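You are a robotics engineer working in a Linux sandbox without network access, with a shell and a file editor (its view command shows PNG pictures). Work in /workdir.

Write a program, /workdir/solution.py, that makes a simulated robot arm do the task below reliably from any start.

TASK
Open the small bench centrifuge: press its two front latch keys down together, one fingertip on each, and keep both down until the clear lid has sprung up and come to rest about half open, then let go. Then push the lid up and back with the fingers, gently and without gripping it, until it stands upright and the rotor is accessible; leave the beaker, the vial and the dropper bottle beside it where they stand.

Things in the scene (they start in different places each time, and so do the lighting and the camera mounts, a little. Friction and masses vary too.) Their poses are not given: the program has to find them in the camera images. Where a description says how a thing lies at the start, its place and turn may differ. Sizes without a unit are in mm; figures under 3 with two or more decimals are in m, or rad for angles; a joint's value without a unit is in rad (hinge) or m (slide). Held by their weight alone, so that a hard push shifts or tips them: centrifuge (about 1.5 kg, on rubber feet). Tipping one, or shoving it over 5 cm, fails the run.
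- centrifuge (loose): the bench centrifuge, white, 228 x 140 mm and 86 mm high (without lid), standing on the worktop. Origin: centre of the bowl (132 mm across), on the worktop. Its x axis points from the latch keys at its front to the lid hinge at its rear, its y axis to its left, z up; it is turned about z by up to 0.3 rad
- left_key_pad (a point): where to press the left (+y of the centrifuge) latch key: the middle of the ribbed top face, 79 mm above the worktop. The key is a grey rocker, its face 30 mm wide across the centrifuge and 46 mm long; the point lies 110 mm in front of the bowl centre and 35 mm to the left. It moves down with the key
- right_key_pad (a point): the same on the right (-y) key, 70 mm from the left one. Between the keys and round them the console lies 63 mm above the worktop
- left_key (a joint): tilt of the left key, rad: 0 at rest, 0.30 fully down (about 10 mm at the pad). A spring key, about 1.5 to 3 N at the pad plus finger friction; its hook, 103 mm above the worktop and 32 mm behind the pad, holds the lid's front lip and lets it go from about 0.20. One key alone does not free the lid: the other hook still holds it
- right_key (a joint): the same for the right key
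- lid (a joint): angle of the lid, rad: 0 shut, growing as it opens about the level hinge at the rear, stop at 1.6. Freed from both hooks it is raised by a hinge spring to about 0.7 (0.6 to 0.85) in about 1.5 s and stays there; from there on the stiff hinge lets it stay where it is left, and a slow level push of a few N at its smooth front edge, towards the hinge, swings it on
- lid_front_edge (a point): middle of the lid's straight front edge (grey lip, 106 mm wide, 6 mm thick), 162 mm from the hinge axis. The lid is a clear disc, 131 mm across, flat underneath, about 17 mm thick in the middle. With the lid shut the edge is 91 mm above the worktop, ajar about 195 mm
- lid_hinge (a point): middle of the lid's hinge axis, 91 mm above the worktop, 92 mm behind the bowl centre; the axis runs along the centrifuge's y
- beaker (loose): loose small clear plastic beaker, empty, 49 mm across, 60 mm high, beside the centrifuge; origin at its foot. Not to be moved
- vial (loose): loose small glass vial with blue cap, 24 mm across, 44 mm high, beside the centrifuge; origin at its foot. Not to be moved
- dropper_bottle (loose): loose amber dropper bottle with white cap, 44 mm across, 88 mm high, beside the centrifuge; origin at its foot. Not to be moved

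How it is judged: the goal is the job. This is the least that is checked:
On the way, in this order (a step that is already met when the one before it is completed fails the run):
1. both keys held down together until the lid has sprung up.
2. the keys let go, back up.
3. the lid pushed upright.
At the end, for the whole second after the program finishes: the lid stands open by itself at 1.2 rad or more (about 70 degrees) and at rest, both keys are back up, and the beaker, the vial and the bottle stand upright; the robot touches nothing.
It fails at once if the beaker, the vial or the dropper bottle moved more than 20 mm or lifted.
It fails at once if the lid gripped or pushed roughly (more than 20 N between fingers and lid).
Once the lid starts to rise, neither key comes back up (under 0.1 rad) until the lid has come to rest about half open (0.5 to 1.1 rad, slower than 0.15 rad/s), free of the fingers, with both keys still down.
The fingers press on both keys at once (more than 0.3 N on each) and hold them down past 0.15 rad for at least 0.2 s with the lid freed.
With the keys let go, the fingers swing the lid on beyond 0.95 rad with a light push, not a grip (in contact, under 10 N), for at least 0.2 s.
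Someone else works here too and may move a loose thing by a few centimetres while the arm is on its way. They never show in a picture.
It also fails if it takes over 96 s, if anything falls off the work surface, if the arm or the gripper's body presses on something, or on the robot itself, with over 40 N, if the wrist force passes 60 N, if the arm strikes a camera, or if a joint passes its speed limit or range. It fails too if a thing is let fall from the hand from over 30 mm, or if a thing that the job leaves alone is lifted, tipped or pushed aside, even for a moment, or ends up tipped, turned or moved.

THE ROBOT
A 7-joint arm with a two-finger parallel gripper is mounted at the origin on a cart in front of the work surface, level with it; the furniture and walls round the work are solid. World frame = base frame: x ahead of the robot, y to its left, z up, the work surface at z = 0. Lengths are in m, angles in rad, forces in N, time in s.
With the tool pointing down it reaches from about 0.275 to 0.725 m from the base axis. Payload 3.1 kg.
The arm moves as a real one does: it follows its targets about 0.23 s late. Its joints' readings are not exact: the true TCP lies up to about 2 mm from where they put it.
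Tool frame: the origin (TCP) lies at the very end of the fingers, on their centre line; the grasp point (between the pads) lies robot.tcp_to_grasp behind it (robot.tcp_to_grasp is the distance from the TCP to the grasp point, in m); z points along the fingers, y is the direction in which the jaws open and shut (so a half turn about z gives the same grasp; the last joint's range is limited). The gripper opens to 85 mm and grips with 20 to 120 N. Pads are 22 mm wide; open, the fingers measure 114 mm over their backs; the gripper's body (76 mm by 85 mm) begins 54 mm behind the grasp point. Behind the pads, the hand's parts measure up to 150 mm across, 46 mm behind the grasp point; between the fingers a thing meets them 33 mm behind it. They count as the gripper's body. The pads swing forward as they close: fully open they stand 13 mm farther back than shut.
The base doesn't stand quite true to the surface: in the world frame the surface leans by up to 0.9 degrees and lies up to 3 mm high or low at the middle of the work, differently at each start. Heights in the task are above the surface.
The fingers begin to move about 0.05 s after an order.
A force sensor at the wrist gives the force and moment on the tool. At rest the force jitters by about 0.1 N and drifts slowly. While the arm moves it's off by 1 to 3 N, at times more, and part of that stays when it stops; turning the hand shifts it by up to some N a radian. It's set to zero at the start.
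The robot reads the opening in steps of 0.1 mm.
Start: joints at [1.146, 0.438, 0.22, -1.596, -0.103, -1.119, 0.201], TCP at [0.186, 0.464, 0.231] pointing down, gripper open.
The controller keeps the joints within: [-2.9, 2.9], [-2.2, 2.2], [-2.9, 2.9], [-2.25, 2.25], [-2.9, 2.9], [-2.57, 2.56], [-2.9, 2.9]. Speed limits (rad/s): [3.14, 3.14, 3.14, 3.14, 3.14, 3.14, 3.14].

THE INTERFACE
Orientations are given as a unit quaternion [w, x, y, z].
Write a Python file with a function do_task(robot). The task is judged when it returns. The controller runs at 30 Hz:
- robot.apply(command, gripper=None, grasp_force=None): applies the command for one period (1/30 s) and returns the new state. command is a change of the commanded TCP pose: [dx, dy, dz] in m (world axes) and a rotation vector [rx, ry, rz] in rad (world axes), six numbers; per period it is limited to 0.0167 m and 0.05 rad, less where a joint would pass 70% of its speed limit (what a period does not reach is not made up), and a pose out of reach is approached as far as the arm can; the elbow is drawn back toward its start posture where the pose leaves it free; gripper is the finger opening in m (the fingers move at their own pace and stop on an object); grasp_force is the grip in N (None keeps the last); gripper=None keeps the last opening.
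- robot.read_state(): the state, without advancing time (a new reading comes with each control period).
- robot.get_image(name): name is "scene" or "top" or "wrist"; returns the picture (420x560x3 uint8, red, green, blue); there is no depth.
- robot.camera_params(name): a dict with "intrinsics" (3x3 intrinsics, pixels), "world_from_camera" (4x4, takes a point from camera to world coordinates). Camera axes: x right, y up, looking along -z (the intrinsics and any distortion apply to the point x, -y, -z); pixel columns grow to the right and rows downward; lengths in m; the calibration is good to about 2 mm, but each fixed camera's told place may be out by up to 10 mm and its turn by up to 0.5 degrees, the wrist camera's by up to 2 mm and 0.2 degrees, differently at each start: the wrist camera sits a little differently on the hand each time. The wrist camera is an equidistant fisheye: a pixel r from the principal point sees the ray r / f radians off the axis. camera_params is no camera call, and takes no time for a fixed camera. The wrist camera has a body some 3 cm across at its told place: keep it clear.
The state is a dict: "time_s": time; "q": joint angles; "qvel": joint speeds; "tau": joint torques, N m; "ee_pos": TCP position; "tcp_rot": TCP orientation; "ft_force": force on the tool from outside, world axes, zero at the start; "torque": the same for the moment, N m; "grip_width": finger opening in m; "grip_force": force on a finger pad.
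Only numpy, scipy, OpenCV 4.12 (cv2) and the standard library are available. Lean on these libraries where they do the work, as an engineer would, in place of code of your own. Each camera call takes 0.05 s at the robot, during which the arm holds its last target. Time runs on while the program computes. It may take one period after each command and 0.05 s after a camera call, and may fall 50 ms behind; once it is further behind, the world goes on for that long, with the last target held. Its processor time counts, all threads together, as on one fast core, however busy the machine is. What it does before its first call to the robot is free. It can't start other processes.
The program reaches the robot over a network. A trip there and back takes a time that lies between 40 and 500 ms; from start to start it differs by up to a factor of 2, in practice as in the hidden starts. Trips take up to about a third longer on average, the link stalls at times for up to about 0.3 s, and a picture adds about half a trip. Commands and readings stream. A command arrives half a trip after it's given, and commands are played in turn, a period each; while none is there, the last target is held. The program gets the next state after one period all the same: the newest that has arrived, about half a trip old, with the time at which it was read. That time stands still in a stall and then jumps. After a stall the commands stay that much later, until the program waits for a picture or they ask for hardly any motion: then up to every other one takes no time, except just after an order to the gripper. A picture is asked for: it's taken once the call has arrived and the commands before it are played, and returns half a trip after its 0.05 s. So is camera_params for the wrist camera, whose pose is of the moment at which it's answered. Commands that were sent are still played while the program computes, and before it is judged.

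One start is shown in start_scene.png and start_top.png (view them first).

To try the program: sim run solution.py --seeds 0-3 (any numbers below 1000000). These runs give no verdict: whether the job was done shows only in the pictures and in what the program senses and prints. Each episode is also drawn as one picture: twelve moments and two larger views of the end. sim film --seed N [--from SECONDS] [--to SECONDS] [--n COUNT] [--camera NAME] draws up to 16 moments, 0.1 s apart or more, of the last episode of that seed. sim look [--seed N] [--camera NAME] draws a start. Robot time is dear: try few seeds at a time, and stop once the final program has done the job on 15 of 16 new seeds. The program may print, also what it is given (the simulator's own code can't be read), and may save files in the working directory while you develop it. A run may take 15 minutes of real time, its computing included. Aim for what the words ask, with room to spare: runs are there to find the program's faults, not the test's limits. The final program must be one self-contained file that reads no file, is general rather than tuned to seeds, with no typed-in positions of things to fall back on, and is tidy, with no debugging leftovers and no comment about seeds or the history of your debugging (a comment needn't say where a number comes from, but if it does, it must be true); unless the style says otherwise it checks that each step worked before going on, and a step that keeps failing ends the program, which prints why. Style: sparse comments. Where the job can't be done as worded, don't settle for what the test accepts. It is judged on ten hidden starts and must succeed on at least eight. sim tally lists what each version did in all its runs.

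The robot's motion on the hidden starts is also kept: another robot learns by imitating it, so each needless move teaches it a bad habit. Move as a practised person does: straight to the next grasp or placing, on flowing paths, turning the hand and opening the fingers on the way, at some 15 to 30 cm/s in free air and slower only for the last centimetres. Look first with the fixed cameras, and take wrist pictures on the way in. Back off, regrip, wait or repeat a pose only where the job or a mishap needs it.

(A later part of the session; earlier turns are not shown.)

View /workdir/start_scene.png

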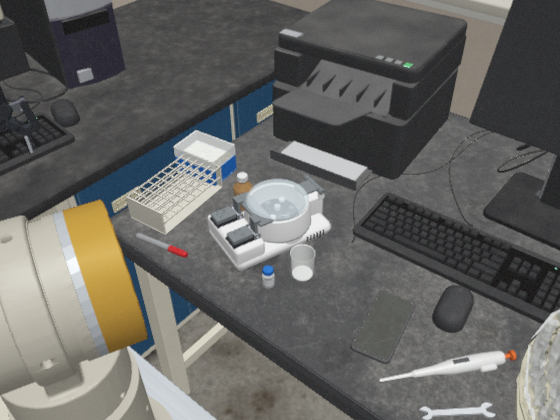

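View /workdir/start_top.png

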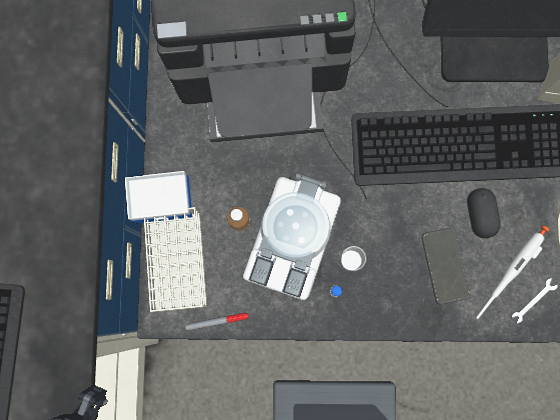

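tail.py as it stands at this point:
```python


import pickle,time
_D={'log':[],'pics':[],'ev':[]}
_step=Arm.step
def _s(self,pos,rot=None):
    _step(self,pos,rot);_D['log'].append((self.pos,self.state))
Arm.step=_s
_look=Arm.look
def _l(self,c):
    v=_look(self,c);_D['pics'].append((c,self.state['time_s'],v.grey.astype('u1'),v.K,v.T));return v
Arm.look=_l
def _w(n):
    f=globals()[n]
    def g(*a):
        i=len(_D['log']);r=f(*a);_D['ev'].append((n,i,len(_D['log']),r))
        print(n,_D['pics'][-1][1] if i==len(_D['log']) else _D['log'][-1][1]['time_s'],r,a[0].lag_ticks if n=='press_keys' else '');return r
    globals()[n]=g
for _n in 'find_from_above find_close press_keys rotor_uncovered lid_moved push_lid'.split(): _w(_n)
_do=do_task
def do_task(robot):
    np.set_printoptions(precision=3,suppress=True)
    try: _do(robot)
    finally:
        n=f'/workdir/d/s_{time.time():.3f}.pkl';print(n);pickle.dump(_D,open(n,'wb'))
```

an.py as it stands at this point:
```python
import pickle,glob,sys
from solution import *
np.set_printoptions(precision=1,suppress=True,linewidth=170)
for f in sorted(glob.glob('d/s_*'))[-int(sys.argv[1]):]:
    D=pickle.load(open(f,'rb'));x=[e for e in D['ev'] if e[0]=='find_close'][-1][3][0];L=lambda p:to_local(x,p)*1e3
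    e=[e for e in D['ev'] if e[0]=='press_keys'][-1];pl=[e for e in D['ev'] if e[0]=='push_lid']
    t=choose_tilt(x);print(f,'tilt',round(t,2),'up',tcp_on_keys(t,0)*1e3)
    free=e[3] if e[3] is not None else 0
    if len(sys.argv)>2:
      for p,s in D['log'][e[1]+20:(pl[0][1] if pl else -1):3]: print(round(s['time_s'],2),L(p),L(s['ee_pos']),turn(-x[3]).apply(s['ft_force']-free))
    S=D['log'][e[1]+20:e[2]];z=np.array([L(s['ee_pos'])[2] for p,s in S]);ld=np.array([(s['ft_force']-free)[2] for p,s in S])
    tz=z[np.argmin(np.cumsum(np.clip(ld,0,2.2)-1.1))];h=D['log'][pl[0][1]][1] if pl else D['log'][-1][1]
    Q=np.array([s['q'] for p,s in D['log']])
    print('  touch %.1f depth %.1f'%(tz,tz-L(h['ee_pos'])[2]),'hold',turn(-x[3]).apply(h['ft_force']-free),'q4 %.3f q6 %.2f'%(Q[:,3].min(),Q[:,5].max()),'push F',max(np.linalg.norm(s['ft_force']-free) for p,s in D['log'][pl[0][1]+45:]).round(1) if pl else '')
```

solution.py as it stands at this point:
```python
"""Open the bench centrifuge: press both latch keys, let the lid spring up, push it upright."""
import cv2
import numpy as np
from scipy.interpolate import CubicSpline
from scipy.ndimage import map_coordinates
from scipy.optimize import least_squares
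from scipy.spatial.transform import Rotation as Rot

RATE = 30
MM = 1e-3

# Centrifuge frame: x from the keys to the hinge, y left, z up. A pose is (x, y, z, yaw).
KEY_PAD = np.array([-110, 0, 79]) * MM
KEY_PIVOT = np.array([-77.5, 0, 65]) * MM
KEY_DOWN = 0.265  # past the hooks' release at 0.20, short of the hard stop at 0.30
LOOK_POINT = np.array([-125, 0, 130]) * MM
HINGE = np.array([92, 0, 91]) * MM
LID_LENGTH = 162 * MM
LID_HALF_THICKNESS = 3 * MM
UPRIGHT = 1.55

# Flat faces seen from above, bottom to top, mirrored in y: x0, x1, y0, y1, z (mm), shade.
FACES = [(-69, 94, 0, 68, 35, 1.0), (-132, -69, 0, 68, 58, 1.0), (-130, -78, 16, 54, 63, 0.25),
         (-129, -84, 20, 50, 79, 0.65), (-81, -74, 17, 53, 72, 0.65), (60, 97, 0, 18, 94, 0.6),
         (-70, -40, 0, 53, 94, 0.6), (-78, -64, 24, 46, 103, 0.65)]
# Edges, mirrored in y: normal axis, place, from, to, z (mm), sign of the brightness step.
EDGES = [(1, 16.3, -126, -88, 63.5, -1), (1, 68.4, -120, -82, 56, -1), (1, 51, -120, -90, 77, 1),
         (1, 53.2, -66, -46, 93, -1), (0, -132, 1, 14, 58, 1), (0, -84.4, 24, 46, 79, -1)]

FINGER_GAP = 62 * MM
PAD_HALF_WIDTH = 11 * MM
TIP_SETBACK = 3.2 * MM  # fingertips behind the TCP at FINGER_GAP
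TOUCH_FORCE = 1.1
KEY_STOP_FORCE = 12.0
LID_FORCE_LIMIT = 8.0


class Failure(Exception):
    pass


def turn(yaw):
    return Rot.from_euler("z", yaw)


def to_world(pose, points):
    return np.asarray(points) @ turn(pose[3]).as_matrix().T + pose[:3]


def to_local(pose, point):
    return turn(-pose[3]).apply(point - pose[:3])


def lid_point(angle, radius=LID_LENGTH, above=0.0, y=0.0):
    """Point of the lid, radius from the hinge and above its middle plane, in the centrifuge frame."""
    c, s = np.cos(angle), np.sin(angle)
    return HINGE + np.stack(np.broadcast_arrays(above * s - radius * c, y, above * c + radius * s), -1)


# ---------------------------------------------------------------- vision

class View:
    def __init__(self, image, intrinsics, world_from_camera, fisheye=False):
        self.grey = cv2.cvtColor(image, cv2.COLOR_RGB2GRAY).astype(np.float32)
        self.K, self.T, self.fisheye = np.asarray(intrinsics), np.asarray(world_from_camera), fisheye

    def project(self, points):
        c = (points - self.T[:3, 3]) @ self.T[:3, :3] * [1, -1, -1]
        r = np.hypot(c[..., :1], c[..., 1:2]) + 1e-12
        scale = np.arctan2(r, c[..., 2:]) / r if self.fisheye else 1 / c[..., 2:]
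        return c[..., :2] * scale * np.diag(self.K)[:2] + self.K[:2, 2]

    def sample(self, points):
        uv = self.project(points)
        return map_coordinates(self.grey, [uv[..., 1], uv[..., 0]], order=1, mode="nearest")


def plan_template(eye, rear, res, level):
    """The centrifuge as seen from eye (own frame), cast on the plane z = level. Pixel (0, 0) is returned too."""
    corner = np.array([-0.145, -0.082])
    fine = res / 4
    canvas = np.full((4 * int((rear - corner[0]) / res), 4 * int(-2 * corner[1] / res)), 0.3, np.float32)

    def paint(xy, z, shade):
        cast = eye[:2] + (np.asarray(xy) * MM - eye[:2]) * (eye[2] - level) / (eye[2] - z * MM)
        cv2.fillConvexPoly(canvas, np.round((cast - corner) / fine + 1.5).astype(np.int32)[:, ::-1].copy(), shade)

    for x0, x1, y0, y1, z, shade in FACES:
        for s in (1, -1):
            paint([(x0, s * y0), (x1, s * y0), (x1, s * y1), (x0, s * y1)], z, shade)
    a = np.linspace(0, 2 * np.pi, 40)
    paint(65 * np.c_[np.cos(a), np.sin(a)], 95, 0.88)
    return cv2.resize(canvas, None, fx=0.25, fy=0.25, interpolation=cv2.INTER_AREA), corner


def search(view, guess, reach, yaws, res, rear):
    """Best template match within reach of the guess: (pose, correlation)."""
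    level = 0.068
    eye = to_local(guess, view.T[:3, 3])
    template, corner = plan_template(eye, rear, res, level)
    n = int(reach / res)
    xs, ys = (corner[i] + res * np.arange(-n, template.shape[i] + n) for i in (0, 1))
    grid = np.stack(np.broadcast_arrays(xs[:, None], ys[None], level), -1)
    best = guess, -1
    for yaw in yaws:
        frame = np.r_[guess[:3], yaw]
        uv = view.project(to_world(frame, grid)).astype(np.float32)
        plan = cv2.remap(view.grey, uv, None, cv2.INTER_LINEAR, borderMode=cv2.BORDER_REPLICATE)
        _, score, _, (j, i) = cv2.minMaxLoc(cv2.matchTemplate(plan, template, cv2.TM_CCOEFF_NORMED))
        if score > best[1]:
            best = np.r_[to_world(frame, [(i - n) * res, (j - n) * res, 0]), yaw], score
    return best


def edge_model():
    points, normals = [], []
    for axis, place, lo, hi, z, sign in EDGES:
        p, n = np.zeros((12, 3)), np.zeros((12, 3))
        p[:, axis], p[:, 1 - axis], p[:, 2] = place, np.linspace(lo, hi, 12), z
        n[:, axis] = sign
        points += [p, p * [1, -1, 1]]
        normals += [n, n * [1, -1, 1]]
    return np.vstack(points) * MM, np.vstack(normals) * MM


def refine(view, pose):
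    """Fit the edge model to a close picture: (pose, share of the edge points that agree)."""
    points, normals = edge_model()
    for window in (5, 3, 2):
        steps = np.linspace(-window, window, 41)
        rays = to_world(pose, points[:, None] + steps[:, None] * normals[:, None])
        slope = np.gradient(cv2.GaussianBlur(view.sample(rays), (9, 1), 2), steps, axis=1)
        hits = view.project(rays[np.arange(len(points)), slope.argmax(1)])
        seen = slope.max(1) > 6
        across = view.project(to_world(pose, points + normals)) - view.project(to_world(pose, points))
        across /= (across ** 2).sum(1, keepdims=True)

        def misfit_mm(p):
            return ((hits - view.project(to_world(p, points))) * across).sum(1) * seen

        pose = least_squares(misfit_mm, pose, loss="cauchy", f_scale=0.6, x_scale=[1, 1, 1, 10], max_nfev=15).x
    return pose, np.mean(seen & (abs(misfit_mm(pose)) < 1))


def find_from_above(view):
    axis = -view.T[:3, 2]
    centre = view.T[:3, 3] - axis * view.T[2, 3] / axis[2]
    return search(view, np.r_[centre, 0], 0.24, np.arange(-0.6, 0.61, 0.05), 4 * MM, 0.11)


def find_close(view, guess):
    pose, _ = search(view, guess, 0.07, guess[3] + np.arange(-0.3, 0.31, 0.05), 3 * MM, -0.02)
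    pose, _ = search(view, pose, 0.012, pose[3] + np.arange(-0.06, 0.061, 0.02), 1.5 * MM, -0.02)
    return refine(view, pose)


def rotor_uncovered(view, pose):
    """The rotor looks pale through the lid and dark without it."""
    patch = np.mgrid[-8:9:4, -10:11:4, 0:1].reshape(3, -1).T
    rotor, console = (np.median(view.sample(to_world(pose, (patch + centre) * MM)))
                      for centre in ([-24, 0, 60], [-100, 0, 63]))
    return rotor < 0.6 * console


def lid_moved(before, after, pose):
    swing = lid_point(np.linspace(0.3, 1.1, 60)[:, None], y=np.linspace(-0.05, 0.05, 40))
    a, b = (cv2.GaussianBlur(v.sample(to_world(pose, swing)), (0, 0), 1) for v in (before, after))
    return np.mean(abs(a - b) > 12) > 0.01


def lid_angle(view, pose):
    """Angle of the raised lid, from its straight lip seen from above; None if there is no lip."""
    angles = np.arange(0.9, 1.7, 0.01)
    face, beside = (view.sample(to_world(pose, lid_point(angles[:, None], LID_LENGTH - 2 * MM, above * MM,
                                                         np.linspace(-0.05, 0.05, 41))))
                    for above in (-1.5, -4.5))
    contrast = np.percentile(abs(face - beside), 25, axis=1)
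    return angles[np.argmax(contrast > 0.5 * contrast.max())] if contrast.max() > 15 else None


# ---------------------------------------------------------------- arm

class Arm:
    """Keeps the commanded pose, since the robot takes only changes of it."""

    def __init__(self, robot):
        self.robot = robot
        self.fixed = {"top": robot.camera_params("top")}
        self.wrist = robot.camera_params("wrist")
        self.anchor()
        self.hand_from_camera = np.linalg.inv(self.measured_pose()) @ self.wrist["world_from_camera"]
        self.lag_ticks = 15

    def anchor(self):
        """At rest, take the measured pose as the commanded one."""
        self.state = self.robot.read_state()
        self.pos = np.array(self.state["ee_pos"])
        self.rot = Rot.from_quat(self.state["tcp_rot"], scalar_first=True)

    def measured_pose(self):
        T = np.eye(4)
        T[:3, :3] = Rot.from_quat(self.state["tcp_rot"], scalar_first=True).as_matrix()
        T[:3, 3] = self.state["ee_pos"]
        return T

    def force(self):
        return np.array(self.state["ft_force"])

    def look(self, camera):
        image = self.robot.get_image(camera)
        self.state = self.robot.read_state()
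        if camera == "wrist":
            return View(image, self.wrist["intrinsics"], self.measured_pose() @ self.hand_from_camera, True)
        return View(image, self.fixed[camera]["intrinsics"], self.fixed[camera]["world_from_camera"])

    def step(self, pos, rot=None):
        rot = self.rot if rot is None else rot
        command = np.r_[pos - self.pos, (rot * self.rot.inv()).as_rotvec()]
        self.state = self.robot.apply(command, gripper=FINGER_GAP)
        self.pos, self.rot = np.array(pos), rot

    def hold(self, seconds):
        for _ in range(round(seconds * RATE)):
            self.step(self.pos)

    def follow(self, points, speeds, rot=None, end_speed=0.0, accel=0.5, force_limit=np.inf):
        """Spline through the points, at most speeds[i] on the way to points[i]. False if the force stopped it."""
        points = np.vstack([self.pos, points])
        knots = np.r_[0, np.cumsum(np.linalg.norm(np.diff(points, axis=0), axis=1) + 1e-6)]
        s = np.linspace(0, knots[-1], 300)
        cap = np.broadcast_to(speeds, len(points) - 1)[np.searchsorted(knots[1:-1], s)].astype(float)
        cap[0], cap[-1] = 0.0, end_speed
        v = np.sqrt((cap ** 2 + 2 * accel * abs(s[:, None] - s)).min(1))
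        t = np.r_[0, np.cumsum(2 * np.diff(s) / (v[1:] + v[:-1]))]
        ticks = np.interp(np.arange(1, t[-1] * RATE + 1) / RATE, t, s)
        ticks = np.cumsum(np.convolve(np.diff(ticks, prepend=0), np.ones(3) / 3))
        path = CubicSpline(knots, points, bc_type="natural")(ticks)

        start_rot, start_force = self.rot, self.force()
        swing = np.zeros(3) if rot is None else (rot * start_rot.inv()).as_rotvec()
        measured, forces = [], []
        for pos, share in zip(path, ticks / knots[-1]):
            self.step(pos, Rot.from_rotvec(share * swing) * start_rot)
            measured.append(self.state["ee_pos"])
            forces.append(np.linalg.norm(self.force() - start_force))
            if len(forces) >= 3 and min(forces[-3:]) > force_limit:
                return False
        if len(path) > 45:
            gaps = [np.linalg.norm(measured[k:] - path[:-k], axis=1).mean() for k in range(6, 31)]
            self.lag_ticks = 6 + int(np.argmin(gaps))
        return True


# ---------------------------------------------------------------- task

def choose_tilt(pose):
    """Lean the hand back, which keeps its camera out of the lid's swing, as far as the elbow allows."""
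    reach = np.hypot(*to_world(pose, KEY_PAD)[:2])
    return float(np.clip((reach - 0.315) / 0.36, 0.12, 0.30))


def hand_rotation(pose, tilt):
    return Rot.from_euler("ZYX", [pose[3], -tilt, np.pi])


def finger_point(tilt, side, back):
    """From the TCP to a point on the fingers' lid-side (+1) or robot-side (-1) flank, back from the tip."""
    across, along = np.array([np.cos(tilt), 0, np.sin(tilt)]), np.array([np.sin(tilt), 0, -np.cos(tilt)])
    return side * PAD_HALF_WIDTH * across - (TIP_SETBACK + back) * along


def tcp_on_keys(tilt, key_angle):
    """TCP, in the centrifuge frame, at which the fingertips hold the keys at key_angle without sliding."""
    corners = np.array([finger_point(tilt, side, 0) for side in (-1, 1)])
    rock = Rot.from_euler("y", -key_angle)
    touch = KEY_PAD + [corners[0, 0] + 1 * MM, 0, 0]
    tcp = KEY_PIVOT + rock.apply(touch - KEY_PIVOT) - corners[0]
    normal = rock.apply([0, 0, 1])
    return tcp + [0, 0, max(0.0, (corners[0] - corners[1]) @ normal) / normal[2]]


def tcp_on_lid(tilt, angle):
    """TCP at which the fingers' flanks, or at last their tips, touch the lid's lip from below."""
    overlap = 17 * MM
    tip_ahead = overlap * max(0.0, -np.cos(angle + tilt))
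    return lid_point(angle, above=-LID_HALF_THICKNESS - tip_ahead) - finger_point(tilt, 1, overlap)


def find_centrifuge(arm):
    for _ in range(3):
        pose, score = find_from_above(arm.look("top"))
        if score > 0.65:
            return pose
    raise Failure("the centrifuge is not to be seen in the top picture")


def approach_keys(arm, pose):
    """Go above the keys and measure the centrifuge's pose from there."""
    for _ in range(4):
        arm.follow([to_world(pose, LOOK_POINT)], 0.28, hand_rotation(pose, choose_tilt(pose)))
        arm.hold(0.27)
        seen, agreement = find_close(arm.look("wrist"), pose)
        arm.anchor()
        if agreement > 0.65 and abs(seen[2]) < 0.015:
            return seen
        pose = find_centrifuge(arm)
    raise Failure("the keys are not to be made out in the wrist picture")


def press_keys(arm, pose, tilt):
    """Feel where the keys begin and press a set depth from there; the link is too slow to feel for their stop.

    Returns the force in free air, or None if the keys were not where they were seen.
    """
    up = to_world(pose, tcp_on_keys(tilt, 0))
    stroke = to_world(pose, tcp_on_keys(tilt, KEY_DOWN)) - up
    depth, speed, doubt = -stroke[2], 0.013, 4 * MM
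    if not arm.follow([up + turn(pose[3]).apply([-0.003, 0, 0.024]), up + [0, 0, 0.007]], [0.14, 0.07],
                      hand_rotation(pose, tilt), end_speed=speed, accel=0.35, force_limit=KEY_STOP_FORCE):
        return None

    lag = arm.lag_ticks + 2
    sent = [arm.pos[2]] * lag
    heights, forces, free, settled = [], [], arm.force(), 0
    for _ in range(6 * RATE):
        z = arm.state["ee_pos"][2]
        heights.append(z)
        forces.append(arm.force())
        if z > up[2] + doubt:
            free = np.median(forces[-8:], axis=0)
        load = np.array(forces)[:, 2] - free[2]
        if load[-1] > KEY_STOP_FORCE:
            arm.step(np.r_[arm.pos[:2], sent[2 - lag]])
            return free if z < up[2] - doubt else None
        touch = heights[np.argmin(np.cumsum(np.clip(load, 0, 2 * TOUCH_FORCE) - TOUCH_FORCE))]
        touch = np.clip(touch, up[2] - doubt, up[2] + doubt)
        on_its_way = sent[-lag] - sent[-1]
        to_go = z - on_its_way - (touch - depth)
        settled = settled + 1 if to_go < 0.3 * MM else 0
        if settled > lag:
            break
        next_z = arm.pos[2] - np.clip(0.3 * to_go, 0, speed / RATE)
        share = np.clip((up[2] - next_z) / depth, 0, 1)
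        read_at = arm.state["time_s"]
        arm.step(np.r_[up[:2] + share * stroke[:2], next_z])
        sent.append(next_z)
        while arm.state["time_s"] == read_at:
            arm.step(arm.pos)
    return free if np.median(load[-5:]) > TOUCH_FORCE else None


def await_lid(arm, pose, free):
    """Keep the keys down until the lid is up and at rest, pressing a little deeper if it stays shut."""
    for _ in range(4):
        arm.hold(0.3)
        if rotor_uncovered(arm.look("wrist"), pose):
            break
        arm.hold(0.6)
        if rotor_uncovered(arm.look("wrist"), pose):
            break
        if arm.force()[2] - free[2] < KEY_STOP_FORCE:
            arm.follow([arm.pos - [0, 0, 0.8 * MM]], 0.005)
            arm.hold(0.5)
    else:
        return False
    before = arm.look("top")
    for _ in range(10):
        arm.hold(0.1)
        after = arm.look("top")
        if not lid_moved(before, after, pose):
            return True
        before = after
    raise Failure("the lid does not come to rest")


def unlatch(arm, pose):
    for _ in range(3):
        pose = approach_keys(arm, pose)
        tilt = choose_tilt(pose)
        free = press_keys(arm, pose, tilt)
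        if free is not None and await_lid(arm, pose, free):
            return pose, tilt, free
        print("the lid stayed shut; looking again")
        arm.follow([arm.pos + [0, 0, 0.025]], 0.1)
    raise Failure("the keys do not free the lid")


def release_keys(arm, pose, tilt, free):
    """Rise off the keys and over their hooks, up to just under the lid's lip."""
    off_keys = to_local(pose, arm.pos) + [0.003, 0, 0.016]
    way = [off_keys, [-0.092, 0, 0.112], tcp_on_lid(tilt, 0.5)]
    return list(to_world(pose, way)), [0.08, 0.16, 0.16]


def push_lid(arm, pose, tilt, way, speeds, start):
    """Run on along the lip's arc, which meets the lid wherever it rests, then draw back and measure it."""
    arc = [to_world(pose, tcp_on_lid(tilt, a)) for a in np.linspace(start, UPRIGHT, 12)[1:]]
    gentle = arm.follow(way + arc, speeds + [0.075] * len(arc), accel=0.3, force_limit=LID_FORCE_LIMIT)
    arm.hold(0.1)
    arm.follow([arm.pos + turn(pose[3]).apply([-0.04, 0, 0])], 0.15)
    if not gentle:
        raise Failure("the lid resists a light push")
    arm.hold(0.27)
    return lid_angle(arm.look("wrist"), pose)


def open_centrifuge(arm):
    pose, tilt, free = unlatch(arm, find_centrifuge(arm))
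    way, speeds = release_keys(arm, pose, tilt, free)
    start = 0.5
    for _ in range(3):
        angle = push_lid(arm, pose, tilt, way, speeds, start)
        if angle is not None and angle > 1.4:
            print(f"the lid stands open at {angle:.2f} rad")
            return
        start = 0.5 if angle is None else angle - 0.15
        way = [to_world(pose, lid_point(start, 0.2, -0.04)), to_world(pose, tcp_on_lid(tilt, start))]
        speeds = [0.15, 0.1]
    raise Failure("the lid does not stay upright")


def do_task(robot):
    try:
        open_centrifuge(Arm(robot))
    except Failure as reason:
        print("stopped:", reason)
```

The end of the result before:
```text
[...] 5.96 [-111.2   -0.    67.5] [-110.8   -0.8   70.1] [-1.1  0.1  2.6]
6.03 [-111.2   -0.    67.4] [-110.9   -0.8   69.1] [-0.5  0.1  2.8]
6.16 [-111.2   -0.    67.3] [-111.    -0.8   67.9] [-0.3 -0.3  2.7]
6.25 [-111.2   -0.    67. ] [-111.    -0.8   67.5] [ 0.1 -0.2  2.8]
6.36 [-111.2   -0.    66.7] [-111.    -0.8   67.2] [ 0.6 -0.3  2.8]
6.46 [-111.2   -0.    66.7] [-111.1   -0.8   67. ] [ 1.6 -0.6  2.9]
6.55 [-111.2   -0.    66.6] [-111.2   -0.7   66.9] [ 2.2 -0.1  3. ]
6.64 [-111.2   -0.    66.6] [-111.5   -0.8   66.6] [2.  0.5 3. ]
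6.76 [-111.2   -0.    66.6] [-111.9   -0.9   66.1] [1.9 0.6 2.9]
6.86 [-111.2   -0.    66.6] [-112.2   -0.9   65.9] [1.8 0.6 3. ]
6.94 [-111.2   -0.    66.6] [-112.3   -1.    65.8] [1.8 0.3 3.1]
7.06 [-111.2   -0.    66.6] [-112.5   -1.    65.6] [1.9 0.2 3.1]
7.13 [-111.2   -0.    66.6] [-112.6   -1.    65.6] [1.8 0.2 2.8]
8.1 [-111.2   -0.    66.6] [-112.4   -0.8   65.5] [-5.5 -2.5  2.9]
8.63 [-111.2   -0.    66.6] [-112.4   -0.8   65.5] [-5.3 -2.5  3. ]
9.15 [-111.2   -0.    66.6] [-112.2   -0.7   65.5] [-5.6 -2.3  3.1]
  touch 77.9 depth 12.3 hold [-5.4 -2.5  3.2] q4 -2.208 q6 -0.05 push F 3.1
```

```bash
cd /workdir; python3 - <<'E'
s=open('solution.py').read()
def R(a,b):
    global s
    assert s.count(a)==1,a
    s=s.replace(a,b)
R("KEY_DOWN = 0.265","KEY_DOWN = 0.255")
R("TIP_SETBACK = 3.2","TIP_SETBACK = 5.2")
R("reach - 0.315","reach - 0.32")
R("abs(a - b) > 12","abs(a - b) > 18")
R('''        self.fixed = {"top": robot.camera_params("top")}
''','''        self.top = robot.camera_params("top")
''')
R('''self.fixed[camera]["intrinsics"], self.fixed[camera]["world_from_camera"]''','''self.top["intrinsics"], self.top["world_from_camera"]''')
R('''        self.lag_ticks = 15
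''','''        self.lag_ticks = 15
        self.free_force = self.force()
        self.gripper_order = FINGER_GAP
''')
R('''        self.state = self.robot.apply(command, gripper=FINGER_GAP)
        self.pos, self.rot = np.array(pos), rot
''','''        self.state = self.robot.apply(command, gripper=self.gripper_order)
        self.pos, self.rot, self.gripper_order = np.array(pos), rot, None
''')
R('''    def look(self, camera):''','''    def load(self):
        return self.force() - self.free_force

    def look(self, camera):''')
R('''        """Spline through the points, at most speeds[i] on the way to points[i]. False if the force stopped it."""''',
'''        """Spline through the points, at most speeds[i] on the way to points[i].

        Returns False if it stopped because the load rose above force_limit.
        """''')
R("start_rot, start_force = self.rot, self.force()","start_rot = self.rot")
R("measured, forces = [], []","measured, loads = [], []")
R('''            forces.append(np.linalg.norm(self.force() - start_force))
            if len(forces) >= 3 and min(forces[-3:]) > force_limit:
''','''            loads.append(np.linalg.norm(self.load()))
            if len(loads) > guard_from + 2 and min(loads[-3:]) > force_limit:
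''')
R("force_limit=np.inf):","force_limit=np.inf, guard_from=0):")
R("the load rose above force_limit.","the load, watched from tick guard_from on, passed force_limit.")
R('''        arm.anchor()
        if agreement''','''        arm.anchor()
        arm.free_force = arm.force()
        if agreement''')
a=s.index("def press_keys");b=s.index("def do_task")
s=s[:a]+'''def press_keys(arm, pose, tilt):
    """Feel where the keys begin and press a set depth from there; the link is too slow to feel for their stop."""
    up = to_world(pose, tcp_on_keys(tilt, 0))
    stroke = to_world(pose, tcp_on_keys(tilt, KEY_DOWN)) - up
    depth, speed, creep, doubt = -stroke[2], 0.013, 0.0025, 4 * MM
    if not arm.follow([up + turn(pose[3]).apply([-0.003, 0, 0.024]), up + [0, 0, 0.007]], [0.14, 0.07],
                      hand_rotation(pose, tilt), end_speed=speed, accel=0.35, force_limit=KEY_STOP_FORCE):
        return False

    lag = arm.lag_ticks + 2
    sent = [arm.pos[2]] * lag
    heights, forces, settled = [], [], 0
    for _ in range(6 * RATE):
        z = arm.state["ee_pos"][2]
        heights.append(z)
        forces.append(arm.force())
        if z > up[2] + doubt:
            arm.free_force = np.median(forces[-8:], axis=0)
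        load = (forces - arm.free_force)[:, 2]
        if load[-1] > KEY_STOP_FORCE:
            arm.step(np.r_[arm.pos[:2], sent[2 - lag]])
            return z < up[2] - doubt
        # The touch is the change point from no load to the keys' spring load.
        touch = heights[np.argmin(np.cumsum(np.clip(load, 0, 2 * TOUCH_FORCE) - TOUCH_FORCE))]
        goal = np.clip(touch, up[2] - doubt, up[2] + doubt) - depth
        not_yet_seen = sent[-lag] - sent[-1]
        to_go = z - not_yet_seen - goal
        settled = settled + 1 if to_go < 0.4 * MM else 0
        if settled > lag:
            break
        next_z = arm.pos[2] - np.clip(0.3 * to_go, 0, (speed if arm.pos[2] > goal + 1 * MM else creep) / RATE)
        read_at = arm.state["time_s"]
        arm.step(np.r_[up[:2] + stroke[:2] * np.clip((up[2] - next_z) / depth, 0, 1), next_z])
        sent.append(next_z)
        while arm.state["time_s"] == read_at:  # the link stalls
            arm.step(arm.pos)
    return np.median(load[-5:]) > TOUCH_FORCE


def await_lid(arm, pose):
    """Keep the keys down until the lid is up and at rest, pressing a little deeper if it stays shut."""
    for attempt in range(5):
        if rotor_uncovered(arm.look("wrist"), pose):
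            break
        if attempt and arm.load()[2] < KEY_STOP_FORCE:
            arm.follow([arm.pos - [0, 0, 0.8 * MM]], 0.005)
            arm.hold(0.7)
        arm.hold(0.6)
    else:
        return rotor_uncovered(arm.look("wrist"), pose) and await_lid(arm, pose)
    before = arm.look("top")
    for _ in range(10):
        arm.hold(0.1)
        after = arm.look("top")
        if not lid_moved(before, after, pose):
            return True
        before = after
    raise Failure("the lid does not come to rest")


def unlatch(arm, pose):
    for _ in range(3):
        pose = approach_keys(arm, pose)
        tilt = choose_tilt(pose)
        if press_keys(arm, pose, tilt) and await_lid(arm, pose):
            return pose, tilt
        print("the lid stayed shut; looking again")
        arm.follow([arm.pos + [0, 0, 0.025]], 0.1)
    raise Failure("the keys do not free the lid")


def push_lid(arm, pose, tilt, way, speeds, start):
    """Go by way on to the lip's arc, which meets the lid wherever it rests; then draw back and measure it."""
    arc = [tcp_on_lid(tilt, a) for a in np.linspace(start, UPRIGHT, 12)]
    gentle = arm.follow(to_world(pose, way + arc), speeds + [0.075] * (len(arc) - 1), accel=0.3,
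                        force_limit=LID_FORCE_LIMIT, guard_from=arm.lag_ticks + 18)
    arm.hold(0.1)
    arm.follow([arm.pos + turn(pose[3]).apply([-0.04, 0, 0])], 0.15)
    if not gentle:
        raise Failure("the fingers met more than a light resistance on the way to upright")
    arm.hold(0.27)
    return lid_angle(arm.look("wrist"), pose)


def open_centrifuge(arm):
    pose, tilt = unlatch(arm, find_centrifuge(arm))
    off_keys = to_local(pose, arm.pos) + [0.002, 0, 0.016]
    over_hooks = np.array([-92, 0, 112]) * MM
    way, speeds, start = [off_keys, over_hooks], [0.08, 0.16, 0.16], 0.5
    for _ in range(3):
        angle = push_lid(arm, pose, tilt, way, speeds, start)
        if angle is not None and angle > 1.4:
            print(f"the lid stands open at {angle:.2f} rad")
            return
        start = 0.5 if angle is None else angle - 0.15
        way, speeds = [tcp_on_lid(tilt, start) + [-0.035, 0, 0.03]], [0.15, 0.1]
    raise Failure("the lid does not stay upright")


'''+s[b:]
R('''    else:
        return rotor_uncovered(arm.look("wrist"), pose) and await_lid(arm, pose)
''','''    else:
        return False
''')
R('''    for attempt in range(5):
        if rotor_uncovered(arm.look("wrist"), pose):
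            break
        if attempt and arm.load()[2] < KEY_STOP_FORCE:
            arm.follow([arm.pos - [0, 0, 0.8 * MM]], 0.005)
            arm.hold(0.7)
        arm.hold(0.6)
''','''    for wait, deeper in [(0, False), (0.7, False)] + [(1.4, True)] * 4:
        if deeper and arm.load()[2] < KEY_STOP_FORCE:
            arm.follow([arm.pos - [0, 0, 0.8 * MM]], 0.005)
        arm.hold(wait)
        if rotor_uncovered(arm.look("wrist"), pose):
            break
''')
open('solution.py','w').write(s)
E
sed -i "s/_D\['ev'\].append((n,i,len(_D\['log'\]),r))/_D['ev'].append((n,i,len(_D['log']),a[0].free_force if n=='press_keys' else r))/" tail.py
sed -i "s/h=D\['log'\]\[pl\[0\]\[1\]\]\[1\] if pl/h=D['log'][pl[0][1]-1][1] if pl/" an.py
cat >> an.py <<'E'
    T=np.array([s['time_s'] for p,s in D['log']]);print('  repeats at',T[1:][np.diff(T)==0])
E
cat > tops.py <<'E'
import pickle,glob,sys,cv2,numpy as np
o=[]
for f in sorted(glob.glob('d/s_*'))[-int(sys.argv[1]):]:
    P=pickle.load(open(f,'rb'))['pics'];t=[p[2] for p in P if p[0]=='top'];w=[p[2] for p in P if p[0]=='wrist']
    o.append(np.vstack([cv2.resize(np.dstack([t[0],t[-1],t[-1]])[130:330,180:400],(330,300))]+[cv2.cvtColor(cv2.resize(x[:380,70:490],(330,300)),8) for x in (w[0],w[-2],w[-1])]))
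cv2.imwrite('m.png',np.hstack(o))
E
cat solution.py tail.py > dev.py; sim run dev.py --seeds 10-15; python3 an.py 6; python3 tops.py 6
```

View /workdir/m.png

```text
seed 10: ran (15.9 s, 0.06 s of it while the program computed)
  peaks (forces smoothed over 0.04 s; joint_speed as a share of its limit): {'wrist_N': 6.37, 'joint_speed': 0.18}
  printed:
    find_from_above 0.625 (array([ 0.549,  0.128,  0.   , -0.2  ]), 0.8941038846969604) 
    find_close 3.6667 (array([ 0.552,  0.122,  0.   , -0.233]), np.float64(0.9930555555555556)) 
    press_keys 7.3 True 19
    rotor_uncovered 7.8667 True 
    lid_moved 8.8833 True 
    lid_moved 9.4917 False 
    push_lid 13.8667 1.5300000000000007 
    the lid stands open at 1.53 rad
    /workdir/d/s_1799214742.469.pkl
seed 11: ran (15.57 s, 0.07 s of it while the program computed)
  peaks (forces smoothed over 0.04 s; joint_speed as a share of its limit): {'wrist_N': 5.18, 'joint_speed': 0.25}
  printed:
    find_from_above 0.575 (array([ 0.511,  0.11 ,  0.   , -0.4  ]), 0.8792788982391357) 
    find_close 3.3917 (array([ 0.524,  0.109, -0.007, -0.426]), np.float64(0.9583333333333334)) 
    press_keys 6.1583 True 15
    rotor_uncovered 6.6 True 
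    lid_moved 7.625 True 
    lid_moved 8.1833 True 
    lid_moved 8.7333 True 
    lid_moved 9.2833 False 
    push_lid 13.675 1.5300000000000007 
    the lid stands open at 1.53 rad
    /workdir/d/s_1799214744.759.pkl
seed 12: ran (14.95 s, 0.06 s of it while the program computed)
  peaks (forces smoothed over 0.04 s; joint_speed as a share of its limit): {'wrist_N': 5.85, 'joint_speed': 0.22}
  printed:
    find_from_above 0.4667 (array([ 0.564,  0.15 ,  0.   , -0.35 ]), 0.9005181789398193) 
    find_close 3.1917 (array([ 0.569,  0.14 ,  0.   , -0.359]), np.float64(1.0)) 
    press_keys 6.5667 True 14
    rotor_uncovered 6.925 True 
    lid_moved 7.7833 True 
    lid_moved 8.2583 True 
    lid_moved 8.7167 False 
    push_lid 13.1167 1.5300000000000007 
    the lid stands open at 1.53 rad
    /workdir/d/s_1799214741.677.pkl
seed 13: ran (16.65 s, 0.06 s of it while the program computed)
  peaks (forces smoothed over 0.04 s; joint_speed as a share of its limit): {'wrist_N': 7.12, 'joint_speed': 0.18}
  printed:
    find_from_above 0.7583 (array([0.575, 0.178, 0.   , 0.   ]), 0.9000884890556335) 
    find_close 3.7667 (array([0.564, 0.17 , 0.001, 0.01 ]), np.float64(1.0)) 
    press_keys 7.5333 True 18
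    rotor_uncovered 8.25 True 
    lid_moved 9.5167 True 
    lid_moved 10.175 False 
    push_lid 14.5917 1.5300000000000007 
    the lid stands open at 1.53 rad
    /workdir/d/s_1799214743.264.pkl
seed 14: ran (16.22 s, 0.06 s of it while the program computed)
  peaks (forces smoothed over 0.04 s; joint_speed as a share of its limit): {'wrist_N': 5.58, 'joint_speed': 0.22}
  printed:
    find_from_above 0.6 (array([0.583, 0.097, 0.   , 0.2  ]), 0.8988018035888672) 
    find_close 3.775 (array([ 0.586,  0.085, -0.001,  0.192]), np.float64(0.9166666666666666)) 
    press_keys 6.6833 True 16
    rotor_uncovered 7.1583 True 
    lid_moved 8.1917 True 
    lid_moved 8.7667 True 
    lid_moved 9.325 True 
    lid_moved 9.9083 False 
    push_lid 14.3083 1.5200000000000005 
    the lid stands open at 1.52 rad
    /workdir/d/s_1799214755.976.pkl
seed 15: ran (15.33 s, 0.06 s of it while the program computed)
  peaks (forces smoothed over 0.04 s; joint_speed as a share of its limit): {'wrist_N': 6.76, 'joint_speed': 0.18}
  printed:
    find_from_above 0.575 (array([ 0.56 ,  0.143,  0.   , -0.25 ]), 0.8786168098449707) 
    find_close 3.4167 (array([ 0.562,  0.137, -0.001, -0.288]), np.float64(0.9652777777777778)) 
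    press_keys 6.3417 True 15
    rotor_uncovered 6.9417 False 
    rotor_uncovered 8.0917 True 
    lid_moved 9.05 False 
    push_lid 13.4583 1.5300000000000007 
    the lid stands open at 1.53 rad
    /workdir/d/s_1799214757.158.pkl
seed 10 drawn, picture: /workdir/pics/film_18_10.png
seed 11 drawn, picture: /workdir/pics/film_18_11.png
seed 12 drawn, picture: /workdir/pics/film_18_12.png
seed 13 drawn, picture: /workdir/pics/film_18_13.png
seed 14 drawn, picture: /workdir/pics/film_18_14.png
seed 15 drawn, picture: /workdir/pics/film_18_15.png
6 run
d/s_1799214741.677.pkl tilt 0.3 up [-109.     0.    77.3]
  touch 75.4 depth 11.4 hold [ 0.6 -0.8  3.9] q4 -1.909 q6 -0.30 push F 2.4
  repeats at [12.9 12.9]
d/s_1799214742.469.pkl tilt 0.3 up [-109.     0.    77.3]
  touch 78.4 depth 11.5 hold [-5.2  1.7  3.8] q4 -2.021 q6 -0.20 push F 2.3
  repeats at [ 0.9  0.9  0.9  1.5  5.5  5.5  5.5  6.9 12.8 13.  13.  13. ]
d/s_1799214743.264.pkl tilt 0.3 up [-109.     0.    77.3]
  touch 76.3 depth 12.2 hold [-5.5 -1.6  3.5] q4 -2.016 q6 -0.16 push F 2.4
  repeats at [ 6.8  6.8  6.8 13.5]
d/s_1799214744.759.pkl tilt 0.3 up [-109.     0.    77.3]
  touch 79.1 depth 11.8 hold [ 2.2 -1.9  3.3] q4 -2.028 q6 -0.23 push F 2.5
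  repeats at []
d/s_1799214755.976.pkl tilt 0.3 up [-109.     0.    77.3]
  touch 77.1 depth 11.7 hold [0.6 2.2 3.4] q4 -2.077 q6 -0.15 push F 2.5
  repeats at []
d/s_1799214757.158.pkl tilt 0.3 up [-109.     0.    77.3]
  touch 75.5 depth 11.5 hold [-6.5 -0.2  3.8] q4 -1.957 q6 -0.24 push F 3.3
  repeats at []
```

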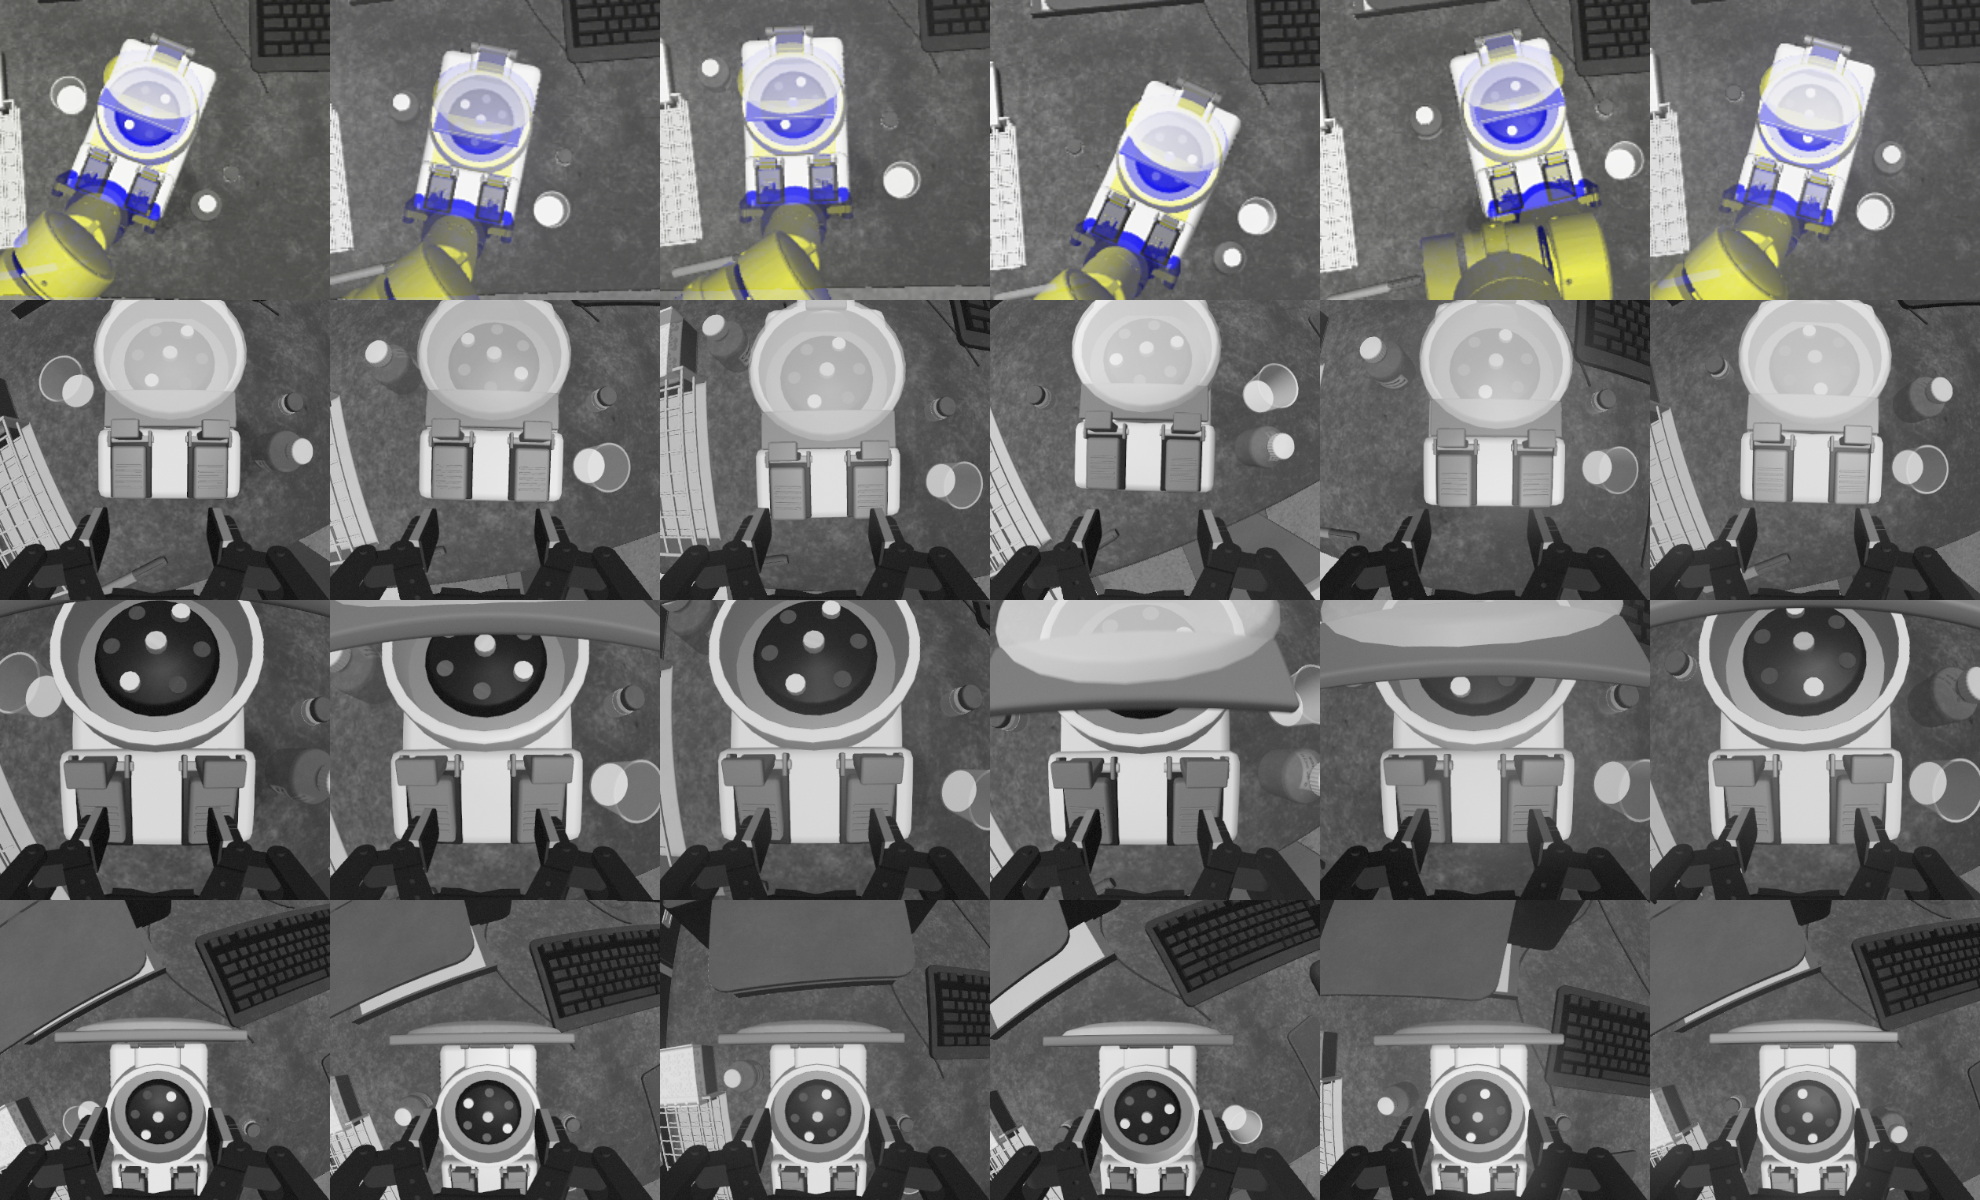

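```bash
cd /workdir; cat > shift.py <<'E'

_fc=find_centrifuge;_n=[0]
def find_centrifuge(arm):
    p=_fc(arm);_n[0]+=1
    if _n[0]>1: return p
    d=np.array(SHIFT);print('shift',d);return p+d
E
i=16; for d in "[.045,0,0,.1]" "[.03,.035,0,-.2]" "[-.03,-.035,0,.15]"; do (cat solution.py tail.py; echo "SHIFT=$d"; cat shift.py) > dev.py; sim run dev.py --seeds $i; i=$((i+1)); done; python3 an.py 3; python3 tops.py 3
```

View /workdir/m.png

```text
seed 16: ran (15.35 s, 0.06 s of it while the program computed)
  peaks (forces smoothed over 0.04 s; joint_speed as a share of its limit): {'wrist_N': 4.42, 'joint_speed': 0.16}
  printed:
    find_from_above 0.4333 (array([ 0.565,  0.128,  0.   , -0.05 ]), 0.9069663882255554) 
    shift [0.045 0.    0.    0.1  ]
    find_close 3.4 (array([ 0.574,  0.139,  0.002, -0.047]), np.float64(0.9097222222222222)) 
    press_keys 6.2 True 13
    rotor_uncovered 6.5417 False 
    rotor_uncovered 7.5833 True 
    lid_moved 8.3333 True 
    lid_moved 8.775 True 
    lid_moved 9.2167 False 
    push_lid 13.6167 1.5300000000000007 
    the lid stands open at 1.53 rad
    /workdir/d/s_1799214803.272.pkl
seed 16 drawn, picture: /workdir/pics/film_19_16.png
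1 run
seed 17: ran (15.42 s, 0.06 s of it while the program computed)
  peaks (forces smoothed over 0.04 s; joint_speed as a share of its limit): {'wrist_N': 5.45, 'joint_speed': 0.18}
  printed:
    find_from_above 0.4917 (array([0.537, 0.169, 0.   , 0.1  ]), 0.8836957216262817) 
    shift [ 0.03   0.035  0.    -0.2  ]
    find_close 3.1917 (array([0.549, 0.158, 0.   , 0.054]), np.float64(0.7708333333333334)) 
    press_keys 6.3583 True 14
    rotor_uncovered 6.8917 True 
    lid_moved 7.7667 True 
    lid_moved 8.25 True 
    lid_moved 8.725 True 
    lid_moved 9.2167 False 
    push_lid 13.6167 1.5400000000000005 
    the lid stands open at 1.54 rad
    /workdir/d/s_1799214818.596.pkl
seed 17 drawn, picture: /workdir/pics/film_20_17.png
1 run
seed 18: ran (15.39 s, 0.06 s of it while the program computed)
  peaks (forces smoothed over 0.04 s; joint_speed as a share of its limit): {'wrist_N': 5.39, 'joint_speed': 0.19}
  printed:
    find_from_above 0.425 (array([ 0.544,  0.155,  0.   , -0.2  ]), 0.9022815227508545) 
    shift [-0.03  -0.035  0.     0.15 ]
    find_close 3.25 (array([ 0.544,  0.144,  0.002, -0.213]), np.float64(0.8402777777777778)) 
    press_keys 6.8667 True 13
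    rotor_uncovered 7.2083 True 
    lid_moved 7.95 True 
    lid_moved 8.3833 True 
    lid_moved 8.825 True 
    lid_moved 9.2583 False 
    push_lid 13.6667 1.5300000000000007 
    the lid stands open at 1.53 rad
    /workdir/d/s_1799214834.777.pkl
seed 18 drawn, picture: /workdir/pics/film_21_18.png
1 run
d/s_1799214803.272.pkl tilt 0.3 up [-109.     0.    77.3]
  touch 77.6 depth 11.5 hold [0.4 3.2 3.5] q4 -1.999 q6 -0.18 push F 2.9
  repeats at []
d/s_1799214818.596.pkl tilt 0.3 up [-109.     0.    77.3]
  touch 77.3 depth 11.2 hold [0.6 0.8 3.7] q4 -2.105 q6 -0.11 push F 3.1
  repeats at [5.9 5.9 5.9 5.9]
d/s_1799214834.777.pkl tilt 0.3 up [-109.     0.    77.3]
  touch 74.8 depth 11.6 hold [1.7 2.  4.4] q4 -2.161 q6 -0.20 push F 3.0
  repeats at [2.3 2.3 2.3 2.3 2.3 2.3]
```

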